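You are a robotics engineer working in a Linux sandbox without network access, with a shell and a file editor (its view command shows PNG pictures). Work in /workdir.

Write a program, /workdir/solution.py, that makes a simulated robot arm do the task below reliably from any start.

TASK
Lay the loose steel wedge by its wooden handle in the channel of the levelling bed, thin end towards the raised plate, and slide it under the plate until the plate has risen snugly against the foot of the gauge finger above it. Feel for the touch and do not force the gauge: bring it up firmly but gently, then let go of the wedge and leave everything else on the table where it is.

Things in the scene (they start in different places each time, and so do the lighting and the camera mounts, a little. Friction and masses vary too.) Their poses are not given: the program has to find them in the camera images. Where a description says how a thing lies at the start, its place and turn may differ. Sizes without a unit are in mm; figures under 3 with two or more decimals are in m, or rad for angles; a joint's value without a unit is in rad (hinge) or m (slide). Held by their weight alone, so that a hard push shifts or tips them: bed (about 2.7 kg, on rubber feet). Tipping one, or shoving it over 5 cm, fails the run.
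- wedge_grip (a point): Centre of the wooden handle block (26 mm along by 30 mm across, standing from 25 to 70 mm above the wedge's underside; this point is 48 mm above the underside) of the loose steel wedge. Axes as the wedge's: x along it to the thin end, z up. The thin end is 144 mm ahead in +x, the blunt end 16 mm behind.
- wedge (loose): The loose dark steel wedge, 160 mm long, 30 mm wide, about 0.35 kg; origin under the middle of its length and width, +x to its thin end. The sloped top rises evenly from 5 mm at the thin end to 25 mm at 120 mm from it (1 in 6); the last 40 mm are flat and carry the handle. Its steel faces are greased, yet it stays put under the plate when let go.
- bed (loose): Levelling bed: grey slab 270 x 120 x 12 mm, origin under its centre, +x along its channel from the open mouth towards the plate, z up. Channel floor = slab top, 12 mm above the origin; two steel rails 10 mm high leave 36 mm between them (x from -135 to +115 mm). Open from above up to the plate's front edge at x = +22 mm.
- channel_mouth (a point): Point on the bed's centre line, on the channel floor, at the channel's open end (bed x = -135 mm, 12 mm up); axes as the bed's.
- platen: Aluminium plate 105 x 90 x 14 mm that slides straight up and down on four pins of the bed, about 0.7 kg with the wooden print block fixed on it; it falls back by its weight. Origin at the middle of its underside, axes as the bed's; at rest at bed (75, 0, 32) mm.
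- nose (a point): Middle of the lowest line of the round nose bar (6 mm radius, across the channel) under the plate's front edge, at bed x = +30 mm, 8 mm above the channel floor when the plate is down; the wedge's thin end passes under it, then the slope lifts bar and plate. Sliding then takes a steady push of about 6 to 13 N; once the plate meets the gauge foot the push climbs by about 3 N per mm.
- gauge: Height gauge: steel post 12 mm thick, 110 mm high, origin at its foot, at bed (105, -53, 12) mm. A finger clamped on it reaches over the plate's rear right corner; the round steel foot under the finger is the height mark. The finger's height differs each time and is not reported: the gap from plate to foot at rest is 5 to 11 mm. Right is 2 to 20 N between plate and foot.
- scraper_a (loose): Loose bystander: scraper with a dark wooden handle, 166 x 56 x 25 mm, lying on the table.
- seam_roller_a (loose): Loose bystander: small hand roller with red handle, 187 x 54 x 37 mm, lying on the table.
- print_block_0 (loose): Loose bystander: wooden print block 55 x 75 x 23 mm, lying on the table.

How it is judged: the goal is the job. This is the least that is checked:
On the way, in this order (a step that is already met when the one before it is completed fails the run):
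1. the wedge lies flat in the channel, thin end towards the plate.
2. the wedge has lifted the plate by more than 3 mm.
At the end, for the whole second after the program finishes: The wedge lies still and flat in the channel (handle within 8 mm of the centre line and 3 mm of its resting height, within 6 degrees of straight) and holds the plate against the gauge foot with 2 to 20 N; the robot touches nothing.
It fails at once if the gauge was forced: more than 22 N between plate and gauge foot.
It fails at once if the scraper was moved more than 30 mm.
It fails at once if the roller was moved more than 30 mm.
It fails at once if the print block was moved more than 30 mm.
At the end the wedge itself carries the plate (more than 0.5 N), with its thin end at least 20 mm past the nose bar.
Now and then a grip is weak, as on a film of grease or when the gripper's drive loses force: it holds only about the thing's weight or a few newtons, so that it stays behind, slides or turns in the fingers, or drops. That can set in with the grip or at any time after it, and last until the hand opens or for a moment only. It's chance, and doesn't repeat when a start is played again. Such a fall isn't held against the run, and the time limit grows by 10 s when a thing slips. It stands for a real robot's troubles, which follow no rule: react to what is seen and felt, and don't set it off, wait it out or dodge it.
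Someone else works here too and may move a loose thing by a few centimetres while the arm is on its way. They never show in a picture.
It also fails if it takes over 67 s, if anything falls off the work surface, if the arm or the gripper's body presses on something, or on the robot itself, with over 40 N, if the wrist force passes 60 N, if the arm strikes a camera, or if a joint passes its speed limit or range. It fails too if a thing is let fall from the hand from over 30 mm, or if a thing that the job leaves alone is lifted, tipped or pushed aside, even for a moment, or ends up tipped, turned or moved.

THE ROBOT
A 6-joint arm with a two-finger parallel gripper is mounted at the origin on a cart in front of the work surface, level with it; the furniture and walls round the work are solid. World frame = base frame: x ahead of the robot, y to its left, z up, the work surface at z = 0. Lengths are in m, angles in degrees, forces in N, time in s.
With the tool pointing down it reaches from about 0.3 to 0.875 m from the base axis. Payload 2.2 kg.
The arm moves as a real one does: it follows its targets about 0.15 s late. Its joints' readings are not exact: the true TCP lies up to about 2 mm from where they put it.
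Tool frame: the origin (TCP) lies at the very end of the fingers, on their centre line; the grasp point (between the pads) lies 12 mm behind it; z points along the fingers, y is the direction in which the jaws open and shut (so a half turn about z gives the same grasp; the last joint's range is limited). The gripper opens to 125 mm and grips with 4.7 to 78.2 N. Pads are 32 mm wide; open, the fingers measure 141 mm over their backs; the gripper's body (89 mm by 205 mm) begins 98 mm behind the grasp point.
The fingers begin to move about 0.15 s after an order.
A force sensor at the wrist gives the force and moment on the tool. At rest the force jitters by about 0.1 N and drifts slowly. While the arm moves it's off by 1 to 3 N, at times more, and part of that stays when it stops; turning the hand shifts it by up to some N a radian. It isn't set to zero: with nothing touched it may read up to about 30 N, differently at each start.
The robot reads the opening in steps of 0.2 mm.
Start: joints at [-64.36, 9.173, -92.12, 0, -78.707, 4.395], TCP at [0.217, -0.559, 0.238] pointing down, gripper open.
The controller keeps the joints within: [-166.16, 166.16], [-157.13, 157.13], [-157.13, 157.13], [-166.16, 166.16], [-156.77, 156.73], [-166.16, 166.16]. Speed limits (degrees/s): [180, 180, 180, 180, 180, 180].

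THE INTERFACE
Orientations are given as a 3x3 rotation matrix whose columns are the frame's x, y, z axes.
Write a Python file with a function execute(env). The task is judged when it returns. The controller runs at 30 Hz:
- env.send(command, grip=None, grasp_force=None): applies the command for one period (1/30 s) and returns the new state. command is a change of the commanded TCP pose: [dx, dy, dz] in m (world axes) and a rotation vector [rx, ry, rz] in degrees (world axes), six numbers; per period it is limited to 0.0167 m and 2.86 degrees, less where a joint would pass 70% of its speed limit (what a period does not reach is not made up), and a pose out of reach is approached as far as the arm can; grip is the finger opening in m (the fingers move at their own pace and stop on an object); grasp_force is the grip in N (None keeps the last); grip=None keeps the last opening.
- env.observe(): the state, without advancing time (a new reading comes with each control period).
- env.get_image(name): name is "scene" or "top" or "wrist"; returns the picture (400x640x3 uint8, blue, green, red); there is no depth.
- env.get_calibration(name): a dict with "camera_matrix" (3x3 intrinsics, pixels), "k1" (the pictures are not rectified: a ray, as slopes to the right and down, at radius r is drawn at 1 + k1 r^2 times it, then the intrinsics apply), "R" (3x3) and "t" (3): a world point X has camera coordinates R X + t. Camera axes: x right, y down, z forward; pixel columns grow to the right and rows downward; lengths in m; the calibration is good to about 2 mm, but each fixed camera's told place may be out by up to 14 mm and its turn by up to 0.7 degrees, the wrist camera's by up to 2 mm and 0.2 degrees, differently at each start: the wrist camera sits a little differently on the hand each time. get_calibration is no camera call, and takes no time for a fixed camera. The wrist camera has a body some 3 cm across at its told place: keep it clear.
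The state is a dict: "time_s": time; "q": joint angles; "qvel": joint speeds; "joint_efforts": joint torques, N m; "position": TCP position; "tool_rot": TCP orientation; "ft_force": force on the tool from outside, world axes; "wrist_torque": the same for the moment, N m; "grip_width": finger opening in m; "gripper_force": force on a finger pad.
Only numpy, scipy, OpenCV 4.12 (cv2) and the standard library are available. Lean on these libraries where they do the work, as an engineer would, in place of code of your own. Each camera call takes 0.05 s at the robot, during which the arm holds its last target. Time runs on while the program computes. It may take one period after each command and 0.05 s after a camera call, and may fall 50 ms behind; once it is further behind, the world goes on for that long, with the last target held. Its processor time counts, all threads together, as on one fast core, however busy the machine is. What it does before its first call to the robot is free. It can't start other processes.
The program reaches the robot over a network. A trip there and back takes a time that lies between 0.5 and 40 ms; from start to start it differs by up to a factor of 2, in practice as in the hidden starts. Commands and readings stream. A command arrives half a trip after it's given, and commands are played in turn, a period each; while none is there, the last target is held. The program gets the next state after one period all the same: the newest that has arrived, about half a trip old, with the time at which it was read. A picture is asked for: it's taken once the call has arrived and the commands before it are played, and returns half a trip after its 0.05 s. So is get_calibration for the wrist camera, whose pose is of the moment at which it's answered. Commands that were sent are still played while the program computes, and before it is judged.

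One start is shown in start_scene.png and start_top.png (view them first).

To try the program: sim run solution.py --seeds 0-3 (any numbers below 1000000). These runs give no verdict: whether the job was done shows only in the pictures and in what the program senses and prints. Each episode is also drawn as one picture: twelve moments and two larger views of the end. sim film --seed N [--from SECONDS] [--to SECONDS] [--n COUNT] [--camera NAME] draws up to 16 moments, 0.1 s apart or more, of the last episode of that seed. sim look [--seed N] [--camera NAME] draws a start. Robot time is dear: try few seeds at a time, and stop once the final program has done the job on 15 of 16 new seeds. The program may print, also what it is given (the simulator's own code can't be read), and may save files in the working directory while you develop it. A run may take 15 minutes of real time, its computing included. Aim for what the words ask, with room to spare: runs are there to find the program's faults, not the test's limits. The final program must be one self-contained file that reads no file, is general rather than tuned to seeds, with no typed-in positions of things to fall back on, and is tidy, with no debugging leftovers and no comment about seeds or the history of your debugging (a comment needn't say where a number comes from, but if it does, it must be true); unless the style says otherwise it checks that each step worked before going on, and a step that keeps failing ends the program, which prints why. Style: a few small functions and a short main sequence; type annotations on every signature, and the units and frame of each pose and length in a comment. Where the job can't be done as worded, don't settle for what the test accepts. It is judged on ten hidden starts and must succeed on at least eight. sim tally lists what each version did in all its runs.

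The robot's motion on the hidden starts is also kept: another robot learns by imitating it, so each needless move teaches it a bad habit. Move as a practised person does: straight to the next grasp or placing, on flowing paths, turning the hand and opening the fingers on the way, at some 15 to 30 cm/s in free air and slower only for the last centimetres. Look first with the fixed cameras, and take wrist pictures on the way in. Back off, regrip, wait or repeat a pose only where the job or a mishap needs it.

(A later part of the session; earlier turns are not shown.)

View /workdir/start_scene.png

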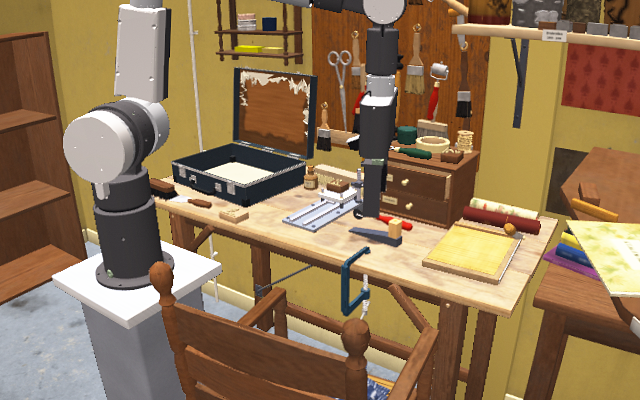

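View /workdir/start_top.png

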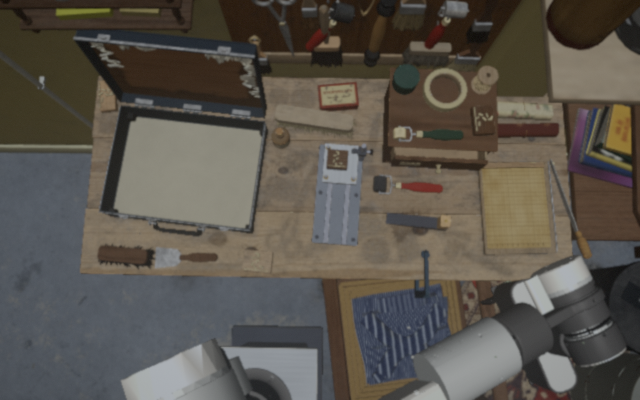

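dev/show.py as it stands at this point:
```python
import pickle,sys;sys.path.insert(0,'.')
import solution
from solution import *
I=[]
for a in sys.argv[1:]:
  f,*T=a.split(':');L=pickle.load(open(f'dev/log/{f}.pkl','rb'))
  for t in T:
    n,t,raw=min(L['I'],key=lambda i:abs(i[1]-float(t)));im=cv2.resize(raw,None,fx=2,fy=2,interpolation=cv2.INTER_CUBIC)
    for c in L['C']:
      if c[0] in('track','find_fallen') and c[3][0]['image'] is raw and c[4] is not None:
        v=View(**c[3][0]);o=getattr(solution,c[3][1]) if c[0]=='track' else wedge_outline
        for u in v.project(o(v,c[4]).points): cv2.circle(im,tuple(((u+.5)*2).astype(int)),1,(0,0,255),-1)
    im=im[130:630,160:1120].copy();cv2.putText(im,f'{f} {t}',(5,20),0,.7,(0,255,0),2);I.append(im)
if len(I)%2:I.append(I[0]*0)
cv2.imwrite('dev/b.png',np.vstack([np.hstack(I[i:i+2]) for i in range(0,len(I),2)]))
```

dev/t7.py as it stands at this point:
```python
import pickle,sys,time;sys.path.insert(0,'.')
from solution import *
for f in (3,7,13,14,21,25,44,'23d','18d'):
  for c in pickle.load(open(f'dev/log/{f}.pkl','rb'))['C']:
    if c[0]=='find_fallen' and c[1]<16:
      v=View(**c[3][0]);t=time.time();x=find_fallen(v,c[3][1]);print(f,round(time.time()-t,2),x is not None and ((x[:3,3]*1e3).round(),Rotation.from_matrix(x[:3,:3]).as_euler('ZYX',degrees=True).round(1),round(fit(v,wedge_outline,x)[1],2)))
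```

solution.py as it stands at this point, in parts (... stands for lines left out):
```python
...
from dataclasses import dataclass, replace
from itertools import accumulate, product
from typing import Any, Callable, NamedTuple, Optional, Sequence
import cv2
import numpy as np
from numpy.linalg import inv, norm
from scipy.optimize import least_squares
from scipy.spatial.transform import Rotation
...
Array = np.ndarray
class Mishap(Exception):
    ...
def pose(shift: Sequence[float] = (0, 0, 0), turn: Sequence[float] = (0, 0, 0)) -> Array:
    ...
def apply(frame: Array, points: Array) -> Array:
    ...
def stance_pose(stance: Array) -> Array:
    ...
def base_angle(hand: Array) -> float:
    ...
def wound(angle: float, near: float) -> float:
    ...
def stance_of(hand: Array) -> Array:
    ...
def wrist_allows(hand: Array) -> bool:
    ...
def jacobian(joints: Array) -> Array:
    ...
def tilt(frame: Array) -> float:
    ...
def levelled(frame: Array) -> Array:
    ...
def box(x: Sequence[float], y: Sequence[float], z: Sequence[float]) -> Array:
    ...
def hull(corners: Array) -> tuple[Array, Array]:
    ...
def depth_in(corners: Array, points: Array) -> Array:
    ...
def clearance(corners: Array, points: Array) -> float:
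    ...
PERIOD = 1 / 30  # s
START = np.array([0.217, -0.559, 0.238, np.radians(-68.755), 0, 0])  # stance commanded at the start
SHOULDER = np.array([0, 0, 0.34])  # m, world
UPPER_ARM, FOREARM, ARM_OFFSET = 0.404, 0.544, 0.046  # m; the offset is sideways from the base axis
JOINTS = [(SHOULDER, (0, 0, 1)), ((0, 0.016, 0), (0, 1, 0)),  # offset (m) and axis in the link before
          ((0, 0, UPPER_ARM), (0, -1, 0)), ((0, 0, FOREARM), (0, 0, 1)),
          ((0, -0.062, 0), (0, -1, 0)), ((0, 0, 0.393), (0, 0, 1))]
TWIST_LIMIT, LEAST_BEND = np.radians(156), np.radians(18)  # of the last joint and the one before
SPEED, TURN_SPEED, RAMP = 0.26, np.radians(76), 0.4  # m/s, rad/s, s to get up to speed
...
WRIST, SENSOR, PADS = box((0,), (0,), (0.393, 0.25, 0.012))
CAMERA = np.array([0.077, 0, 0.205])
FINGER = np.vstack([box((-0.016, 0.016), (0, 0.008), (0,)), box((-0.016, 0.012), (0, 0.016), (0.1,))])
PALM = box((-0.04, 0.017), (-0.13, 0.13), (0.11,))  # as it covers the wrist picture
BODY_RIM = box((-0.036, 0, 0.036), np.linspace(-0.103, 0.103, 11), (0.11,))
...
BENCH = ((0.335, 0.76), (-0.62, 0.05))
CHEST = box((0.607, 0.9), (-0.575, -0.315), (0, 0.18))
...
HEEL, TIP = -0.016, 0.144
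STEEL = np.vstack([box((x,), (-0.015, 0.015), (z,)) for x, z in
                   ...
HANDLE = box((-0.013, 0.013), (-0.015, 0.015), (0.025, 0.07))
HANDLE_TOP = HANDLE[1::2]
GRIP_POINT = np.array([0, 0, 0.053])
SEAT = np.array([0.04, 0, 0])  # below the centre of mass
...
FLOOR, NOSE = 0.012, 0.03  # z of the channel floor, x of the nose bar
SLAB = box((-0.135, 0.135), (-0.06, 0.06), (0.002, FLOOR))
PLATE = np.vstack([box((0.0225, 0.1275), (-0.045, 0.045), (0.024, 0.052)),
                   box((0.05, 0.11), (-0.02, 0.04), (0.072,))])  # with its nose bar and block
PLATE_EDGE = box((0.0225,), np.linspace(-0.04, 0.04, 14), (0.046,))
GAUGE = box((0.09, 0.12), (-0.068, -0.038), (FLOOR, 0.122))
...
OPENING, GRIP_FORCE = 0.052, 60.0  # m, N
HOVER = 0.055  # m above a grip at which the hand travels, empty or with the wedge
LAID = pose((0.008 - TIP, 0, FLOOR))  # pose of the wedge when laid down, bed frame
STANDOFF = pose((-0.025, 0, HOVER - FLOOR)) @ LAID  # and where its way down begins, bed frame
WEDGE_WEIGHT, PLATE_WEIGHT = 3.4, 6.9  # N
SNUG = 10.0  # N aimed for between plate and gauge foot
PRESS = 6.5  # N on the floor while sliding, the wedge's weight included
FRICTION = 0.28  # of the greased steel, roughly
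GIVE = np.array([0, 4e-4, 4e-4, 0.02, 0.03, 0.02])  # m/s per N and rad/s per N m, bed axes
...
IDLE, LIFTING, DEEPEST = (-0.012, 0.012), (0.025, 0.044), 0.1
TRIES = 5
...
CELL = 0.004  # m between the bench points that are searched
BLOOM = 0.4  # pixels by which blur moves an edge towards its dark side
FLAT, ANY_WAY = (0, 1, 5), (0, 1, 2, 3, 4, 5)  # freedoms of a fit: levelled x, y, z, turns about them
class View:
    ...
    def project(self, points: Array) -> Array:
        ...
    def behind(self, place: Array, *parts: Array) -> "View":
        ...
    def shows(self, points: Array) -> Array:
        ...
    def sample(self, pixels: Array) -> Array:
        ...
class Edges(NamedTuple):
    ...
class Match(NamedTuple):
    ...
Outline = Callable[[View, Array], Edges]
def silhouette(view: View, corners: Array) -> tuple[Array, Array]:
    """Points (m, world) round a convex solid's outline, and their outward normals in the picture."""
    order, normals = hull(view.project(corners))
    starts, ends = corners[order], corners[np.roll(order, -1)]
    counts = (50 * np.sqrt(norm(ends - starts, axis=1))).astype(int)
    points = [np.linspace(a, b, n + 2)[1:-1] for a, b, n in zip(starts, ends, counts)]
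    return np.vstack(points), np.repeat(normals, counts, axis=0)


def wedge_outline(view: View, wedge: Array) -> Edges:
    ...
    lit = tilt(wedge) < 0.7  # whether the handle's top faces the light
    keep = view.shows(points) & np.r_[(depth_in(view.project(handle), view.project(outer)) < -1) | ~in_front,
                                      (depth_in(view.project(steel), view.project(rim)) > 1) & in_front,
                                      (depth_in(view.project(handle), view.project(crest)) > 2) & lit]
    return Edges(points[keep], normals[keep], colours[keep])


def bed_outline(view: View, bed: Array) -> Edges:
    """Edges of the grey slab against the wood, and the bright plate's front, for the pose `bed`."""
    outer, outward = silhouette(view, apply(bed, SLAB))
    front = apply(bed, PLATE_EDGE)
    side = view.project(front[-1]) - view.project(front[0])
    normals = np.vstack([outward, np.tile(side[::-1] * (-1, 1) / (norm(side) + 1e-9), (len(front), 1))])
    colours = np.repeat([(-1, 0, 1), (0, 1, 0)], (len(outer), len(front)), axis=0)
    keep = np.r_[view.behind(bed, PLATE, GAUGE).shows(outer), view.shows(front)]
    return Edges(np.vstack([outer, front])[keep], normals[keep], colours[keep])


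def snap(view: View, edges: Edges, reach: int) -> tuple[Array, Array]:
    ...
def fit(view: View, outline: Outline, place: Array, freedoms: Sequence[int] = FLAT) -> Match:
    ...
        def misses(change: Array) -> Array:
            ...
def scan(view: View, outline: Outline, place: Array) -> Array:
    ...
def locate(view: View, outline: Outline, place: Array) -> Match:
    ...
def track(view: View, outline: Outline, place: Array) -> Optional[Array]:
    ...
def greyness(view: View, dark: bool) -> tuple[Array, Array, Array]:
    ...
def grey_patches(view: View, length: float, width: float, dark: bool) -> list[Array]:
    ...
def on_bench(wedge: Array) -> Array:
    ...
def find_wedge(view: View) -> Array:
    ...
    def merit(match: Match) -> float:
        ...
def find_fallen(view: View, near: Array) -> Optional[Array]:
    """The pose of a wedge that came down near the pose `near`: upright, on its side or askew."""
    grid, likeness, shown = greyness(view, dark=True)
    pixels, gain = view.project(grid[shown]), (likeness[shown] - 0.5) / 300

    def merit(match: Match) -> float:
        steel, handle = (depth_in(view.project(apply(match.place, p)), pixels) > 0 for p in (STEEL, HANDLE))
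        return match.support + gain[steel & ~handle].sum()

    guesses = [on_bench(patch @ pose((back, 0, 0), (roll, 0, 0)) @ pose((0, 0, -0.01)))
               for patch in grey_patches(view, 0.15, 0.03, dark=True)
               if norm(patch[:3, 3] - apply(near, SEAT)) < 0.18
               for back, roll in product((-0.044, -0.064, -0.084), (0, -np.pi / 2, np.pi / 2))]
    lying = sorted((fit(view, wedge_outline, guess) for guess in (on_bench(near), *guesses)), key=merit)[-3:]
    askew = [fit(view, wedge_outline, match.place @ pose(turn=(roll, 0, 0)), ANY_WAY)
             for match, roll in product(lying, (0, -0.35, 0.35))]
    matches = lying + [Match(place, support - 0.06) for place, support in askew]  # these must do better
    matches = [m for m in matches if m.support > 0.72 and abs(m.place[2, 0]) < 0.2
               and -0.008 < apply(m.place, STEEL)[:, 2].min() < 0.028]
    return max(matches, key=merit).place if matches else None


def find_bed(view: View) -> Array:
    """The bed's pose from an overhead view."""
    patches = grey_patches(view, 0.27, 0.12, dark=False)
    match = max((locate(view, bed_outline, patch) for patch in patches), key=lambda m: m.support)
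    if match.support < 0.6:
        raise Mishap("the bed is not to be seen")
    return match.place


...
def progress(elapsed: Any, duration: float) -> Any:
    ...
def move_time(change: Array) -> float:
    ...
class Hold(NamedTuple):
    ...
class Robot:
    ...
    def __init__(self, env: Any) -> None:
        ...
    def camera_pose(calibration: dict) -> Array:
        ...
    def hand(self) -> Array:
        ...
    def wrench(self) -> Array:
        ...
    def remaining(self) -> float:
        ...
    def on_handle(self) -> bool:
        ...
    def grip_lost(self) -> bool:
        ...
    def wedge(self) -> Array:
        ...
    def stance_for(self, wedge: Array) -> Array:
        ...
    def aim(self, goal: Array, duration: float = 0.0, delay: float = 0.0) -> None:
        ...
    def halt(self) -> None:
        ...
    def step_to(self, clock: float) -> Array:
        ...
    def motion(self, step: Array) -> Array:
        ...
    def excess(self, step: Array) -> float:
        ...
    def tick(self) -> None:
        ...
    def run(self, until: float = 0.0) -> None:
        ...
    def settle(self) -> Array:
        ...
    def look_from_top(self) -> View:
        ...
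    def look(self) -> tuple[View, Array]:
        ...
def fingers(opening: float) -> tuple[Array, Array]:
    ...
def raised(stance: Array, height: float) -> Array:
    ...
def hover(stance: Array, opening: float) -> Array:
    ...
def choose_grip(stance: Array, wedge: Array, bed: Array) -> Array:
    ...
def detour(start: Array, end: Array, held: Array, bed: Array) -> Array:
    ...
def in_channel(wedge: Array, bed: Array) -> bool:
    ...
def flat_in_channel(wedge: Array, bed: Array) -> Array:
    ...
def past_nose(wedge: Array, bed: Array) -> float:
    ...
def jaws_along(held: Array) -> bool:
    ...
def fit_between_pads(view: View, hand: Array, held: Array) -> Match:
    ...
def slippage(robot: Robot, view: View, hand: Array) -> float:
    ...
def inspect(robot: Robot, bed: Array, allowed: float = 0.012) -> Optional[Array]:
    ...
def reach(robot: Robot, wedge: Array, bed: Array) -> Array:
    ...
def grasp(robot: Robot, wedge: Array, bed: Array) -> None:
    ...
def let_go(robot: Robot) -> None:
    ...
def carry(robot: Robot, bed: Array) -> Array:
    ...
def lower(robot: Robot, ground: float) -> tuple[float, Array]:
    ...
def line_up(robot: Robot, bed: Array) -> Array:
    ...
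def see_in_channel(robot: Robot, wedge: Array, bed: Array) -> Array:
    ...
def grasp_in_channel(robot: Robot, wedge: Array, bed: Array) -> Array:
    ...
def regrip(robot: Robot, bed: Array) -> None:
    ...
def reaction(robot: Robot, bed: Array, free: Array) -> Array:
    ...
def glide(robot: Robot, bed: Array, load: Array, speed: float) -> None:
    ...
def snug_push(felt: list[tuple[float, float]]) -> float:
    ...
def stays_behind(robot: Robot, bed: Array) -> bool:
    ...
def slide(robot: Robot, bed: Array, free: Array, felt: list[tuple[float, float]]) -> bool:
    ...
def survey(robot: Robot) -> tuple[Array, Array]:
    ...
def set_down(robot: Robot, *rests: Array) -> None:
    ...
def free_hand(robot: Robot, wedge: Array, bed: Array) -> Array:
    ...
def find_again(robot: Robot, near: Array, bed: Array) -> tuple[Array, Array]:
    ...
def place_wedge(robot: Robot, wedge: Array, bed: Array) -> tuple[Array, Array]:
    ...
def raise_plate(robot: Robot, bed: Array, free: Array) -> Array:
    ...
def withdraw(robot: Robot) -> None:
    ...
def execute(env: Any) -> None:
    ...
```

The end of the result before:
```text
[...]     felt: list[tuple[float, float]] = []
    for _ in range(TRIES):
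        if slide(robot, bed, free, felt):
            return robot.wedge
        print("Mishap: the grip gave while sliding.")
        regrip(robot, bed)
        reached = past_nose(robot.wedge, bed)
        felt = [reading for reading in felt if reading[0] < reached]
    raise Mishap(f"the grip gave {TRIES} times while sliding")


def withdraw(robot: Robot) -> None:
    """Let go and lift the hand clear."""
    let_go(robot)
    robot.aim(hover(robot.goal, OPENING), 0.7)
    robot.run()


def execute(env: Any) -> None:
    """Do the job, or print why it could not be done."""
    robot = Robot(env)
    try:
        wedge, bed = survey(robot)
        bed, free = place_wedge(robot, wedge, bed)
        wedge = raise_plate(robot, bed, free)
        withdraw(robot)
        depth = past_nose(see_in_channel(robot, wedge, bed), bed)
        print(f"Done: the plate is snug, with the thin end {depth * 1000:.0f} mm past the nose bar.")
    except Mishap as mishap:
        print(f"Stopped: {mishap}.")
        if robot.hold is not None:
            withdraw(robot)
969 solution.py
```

```bash
cd /workdir; cp dev/log/23.pkl dev/log/23e.pkl; python3 dev/show.py 23:8.28:11.06:12.4:14.2
```

View /workdir/dev/b.png

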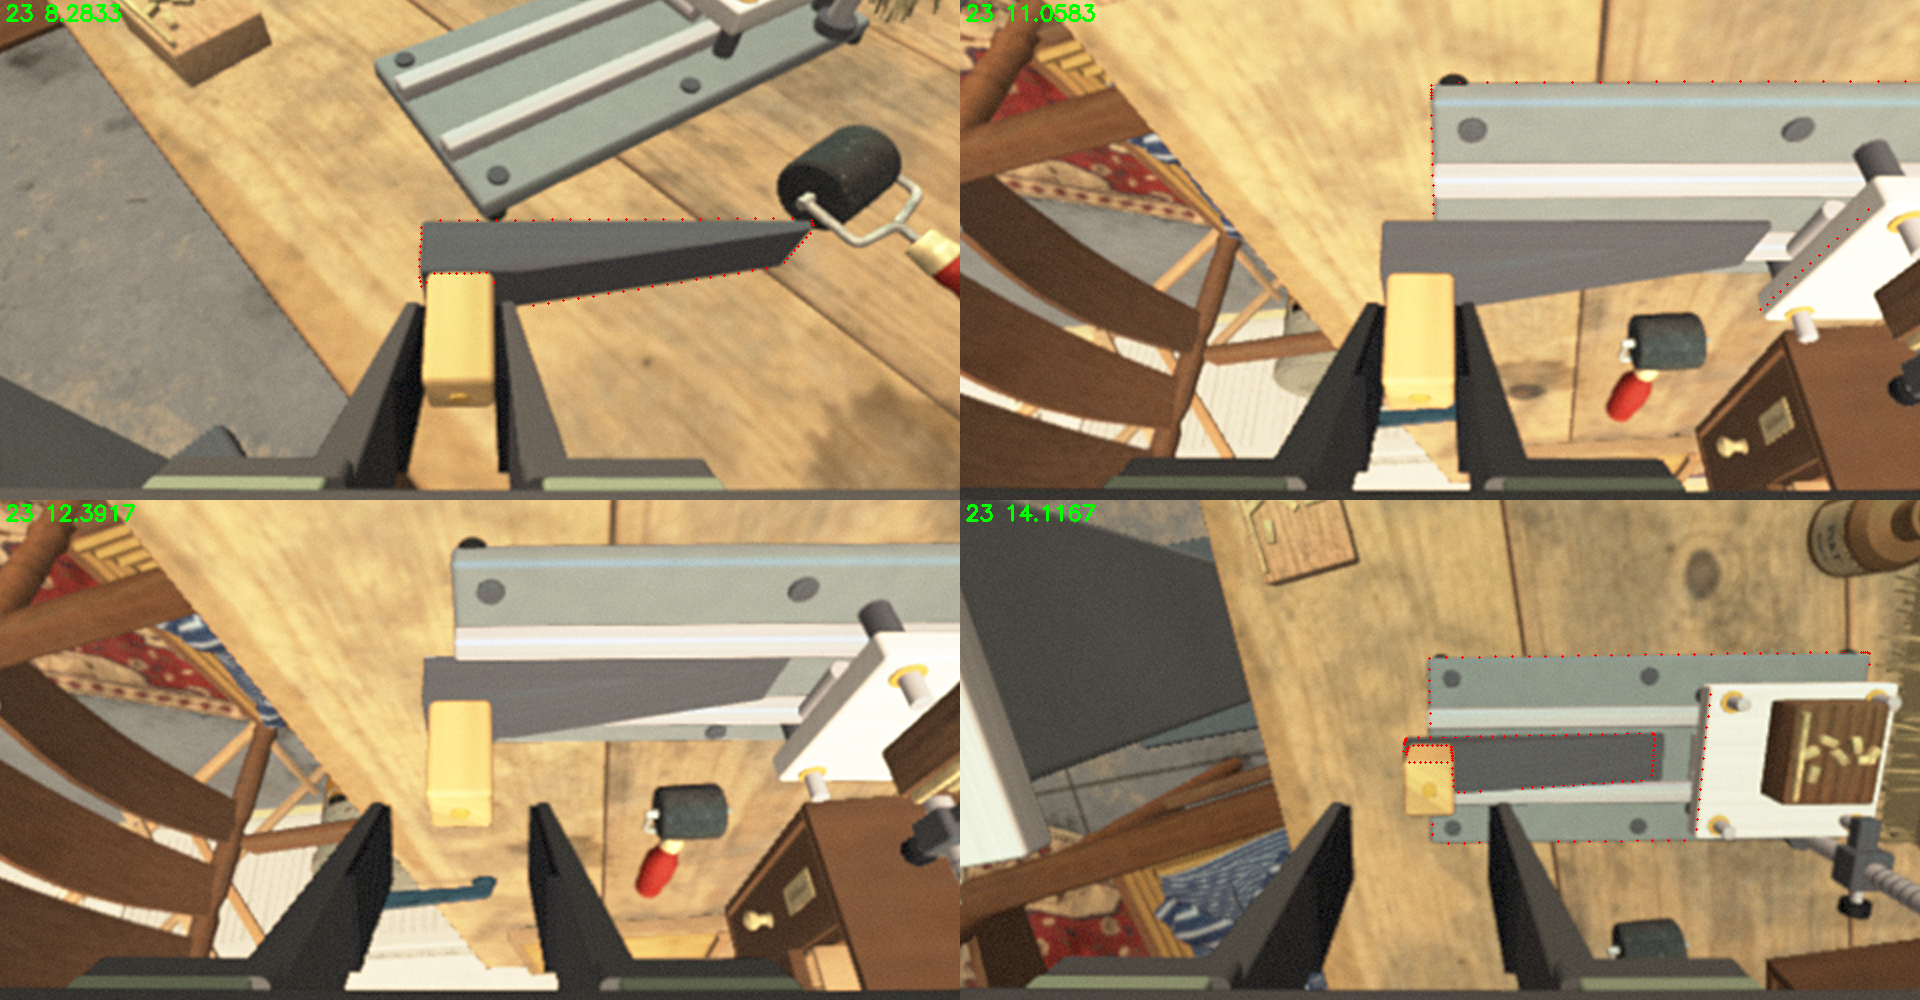

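```bash
cd /workdir; python3 - <<'E'
s=open('solution.py').read()
def rep(a,b):
    global s
    assert s.count(a)==1,(a,s.count(a)); s=s.replace(a,b)
rep('''    counts = (50 * np.sqrt(norm(ends - starts, axis=1))).astype(int)
''','''    counts = np.minimum(50 * np.sqrt(norm(ends - starts, axis=1)),
                        0.7 * norm(view.project(ends) - view.project(starts), axis=1)).astype(int)
''')
rep("    matches = lying + [Match(place, support - 0.06)","    lying += [fit(view, wedge_outline, pose((0, 0, FLOOR)) @ match.place) for match in lying]\n    matches = lying + [Match(place, support - 0.06)")
open('solution.py','w').write(s)
E
sed -i "s/'18d'/'18d','23e',18/" dev/t7.py; OMP_NUM_THREADS=1 python3 dev/t7.py
cat > dev/t8.py <<'E'
import pickle,sys;sys.path.insert(0,'.')
import solution
from solution import *
np.set_printoptions(precision=1,suppress=True,linewidth=200)
for f in ('23e',28,18,11,32,1,14,25,21,17):
  L=pickle.load(open(f'dev/log/{f}.pkl','rb'))
  for c in [c for c in L['C'] if c[0]=='track' and c[3][1]=='bed_outline' and c[4] is not None and c[1]<15][-2:]:
    v=View(**c[3][0]);o=f'{f} {c[1]:.1f} {(inv(c[4])@v.camera)[:3,3]*1e3}'
    for z in(0,.002):
      SLAB[::2,2]=z;m=fit(v,bed_outline,c[4]);m2=fit(v,bed_outline,c[4],(0,1,2,5));o+=f' | {(inv(c[4])@m[0])[:2,3]*1e3} {m[1]:.2f} {(inv(c[4])@m2[0])[:3,3]*1e3} {m2[1]:.2f}'
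    print(o)
E
python3 dev/t8.py
```

```text
3 0.52 (array([ 362., -267.,    0.]), array([-7.2,  0. ,  0. ]), 0.94)
7 0.55 (array([ 390., -121.,   11.]), array([-6.7, -6.7,  0.1]), 0.99)
13 0.52 (array([ 400., -160.,   12.]), array([-6.6, -0.1, -0.1]), 0.95)
14 0.51 (array([ 448., -259.,    0.]), array([-49.4,   0. ,   0. ]), 0.91)
21 0.55 (array([ 519., -273.,    0.]), array([-131.1,   -0. ,    0. ]), 0.96)
25 0.52 (array([ 382., -207.,    0.]), array([-4.6,  0. ,  0. ]), 0.99)
25 0.48 (array([ 385., -206.,    0.]), array([-4.8,  0. ,  0. ]), 1.0)
44 0.54 (array([ 351., -234.,   12.]), array([10.7,  0. ,  0. ]), 0.89)
23d 0.73 (array([ 403., -208.,   15.]), array([-40.6,   0. ,  90. ]), 1.0)
23d 0.53 (array([ 403., -207.,   15.]), array([-40.7,  -0. ,  90. ]), 0.97)
18d 0.53 (array([ 396., -137.,   27.]), array([ -7.5,   0. , -90. ]), 0.97)
18d 0.51 (array([ 396., -136.,   27.]), array([ -7.7,   0. , -90. ]), 0.9)
18d 0.53 (array([ 395., -136.,   27.]), array([ -7.4,   0. , -90. ]), 0.97)
23e 0.75 (array([ 405., -207.,   15.]), array([-41.,   0.,  90.]), 1.0)
23e 0.81 (array([ 438., -146.,    0.]), array([-9.6,  0. ,  0. ]), 0.53)
18 0.53 (array([ 399., -137.,   27.]), array([ -4.2,   0. , -90. ]), 0.95)
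18 0.53 (array([ 421., -132.,   12.]), array([-11. ,   0. ,   0.1]), 0.88)
23e 11.1 [-132.7  201.8  167.3] | [ 0.  -1.7] 0.71 [-0.1  1.7  4. ] 0.98 | [0. 0.] 0.71 [-0.1  3.4  4. ] 0.98
23e 14.8 [-126.7   78.1  360.6] | [-0.2 -0. ] 0.98 [-1.9  0.5  3.9] 1.00 | [-0.1  0. ] 0.95 [-1.9  0.5  3.8] 1.00
28 6.8 [-113.   107.7  279.3] | [-0.  -0.4] 0.97 [-0.4 -0.3  0.8] 0.98 | [-0.1  0.1] 0.97 [-0.4  0.2  0.8] 0.95
28 7.6 [-130.1  124.5  251.9] | [ 0.1 -0.4] 0.97 [ 0.2 -0.5 -0.3] 0.99 | [-0. -0.] 0.96 [-0.  0. -0.] 0.97
18 12.5 [-149.2  -41.2  311. ] | [-0.   0.1] 1.00 [ 0.3  0.3 -0.5] 1.00 | [-0.1  0.1] 1.00 [-0.1  0.   0.1] 1.00
18 13.2 [-130.9  -91.1  275.5] | [-0.  0.] 1.00 [ 0.7  0.6 -1.2] 1.00 | [-0.  0.] 1.00 [ 0.7  0.6 -1.2] 1.00
11 6.2 [-156.2  -72.2  309.7] | [ 0.  -0.3] 0.96 [ 1.4  0.8 -2.4] 0.96 | [-0.1 -0.3] 0.96 [ 1.1  0.2 -1.9] 0.96
11 7.0 [-133.   -46.4  287. ] | [ 0. -0.] 1.00 [ 0.4  0.3 -0.8] 1.00 | [ 0. -0.] 1.00 [ 0.4  0.3 -0.8] 1.00
32 7.1 [-150.6  -57.9  311.4] | [-0.  -0.2] 0.94 [-1.4 -0.6  2.4] 0.94 | [-0.  -0.2] 0.89 [-1.3 -0.5  2.2] 0.91
32 7.8 [-132.4  -47.5  287.7] | [-0.  0.] 1.00 [ 0.2  0.1 -0.4] 1.00 | [-0.  0.] 1.00 [ 0.2  0.1 -0.4] 1.00
1 5.7 [-133.9   56.7  305.6] | [0.1 0.4] 1.00 [-0.7  0.4  1.9] 0.94 | [0.1 0.4] 1.00 [-0.7  0.4  1.9] 0.94
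1 6.4 [-131.6   77.8  279. ] | [0.2 0.1] 0.97 [-0.2  0.2  0.7] 0.95 | [0.3 0.2] 0.94 [-0.3  0.4  0.9] 0.94
14 8.1 [-122.2   36.6  304.1] | [-0.  0.] 0.98 [-0.4 -0.   1.3] 0.98 | [-0.  0.] 0.98 [-0.4 -0.   1.3] 0.98
14 8.9 [-135.    77.7  278.7] | [ 0.  -0.1] 0.98 [-0.3  0.   0.5] 1.00 | [-0. -0.] 0.97 [-0.3  0.1  0.7] 0.98
25 10.5 [-166.1 -121.8  303.2] | [0.1 0.2] 0.91 [ 3.4  2.9 -4.8] 0.94 | [ 0.1 -0. ] 0.87 [ 2.2  1.8 -3. ] 0.94
25 11.2 [-150.3  -77.2  278.6] | [0.  0.1] 0.96 [-0.2  0.   0.3] 0.96 | [ 0.1 -0.1] 0.91 [-0.3 -0.2  0.5] 0.92
21 10.3 [-125.9   60.8  304.8] | [-0.   0.2] 1.00 [-0.7  0.1  1.7] 0.98 | [-0.   0.2] 1.00 [-0.7  0.2  1.8] 0.98
21 11.1 [-133.    76.3  277.8] | [-0.1 -0. ] 0.98 [-0.6  0.1  0.8] 0.98 | [-0.2  0.1] 0.97 [-0.6  0.1  0.8] 0.97
17 4.7 [-73.3 -54.5 305.2] | [0. 0.] 0.96 [-0.3 -0.4  1.5] 0.98 | [0. 0.] 0.96 [-0.3 -0.4  1.5] 0.98
17 5.4 [-62.   -8.7 278.1] | [-0.  0.] 0.95 [-0.2 -0.   0.7] 0.95 | [-0.  0.] 0.95 [-0.2 -0.   0.7] 0.95
```

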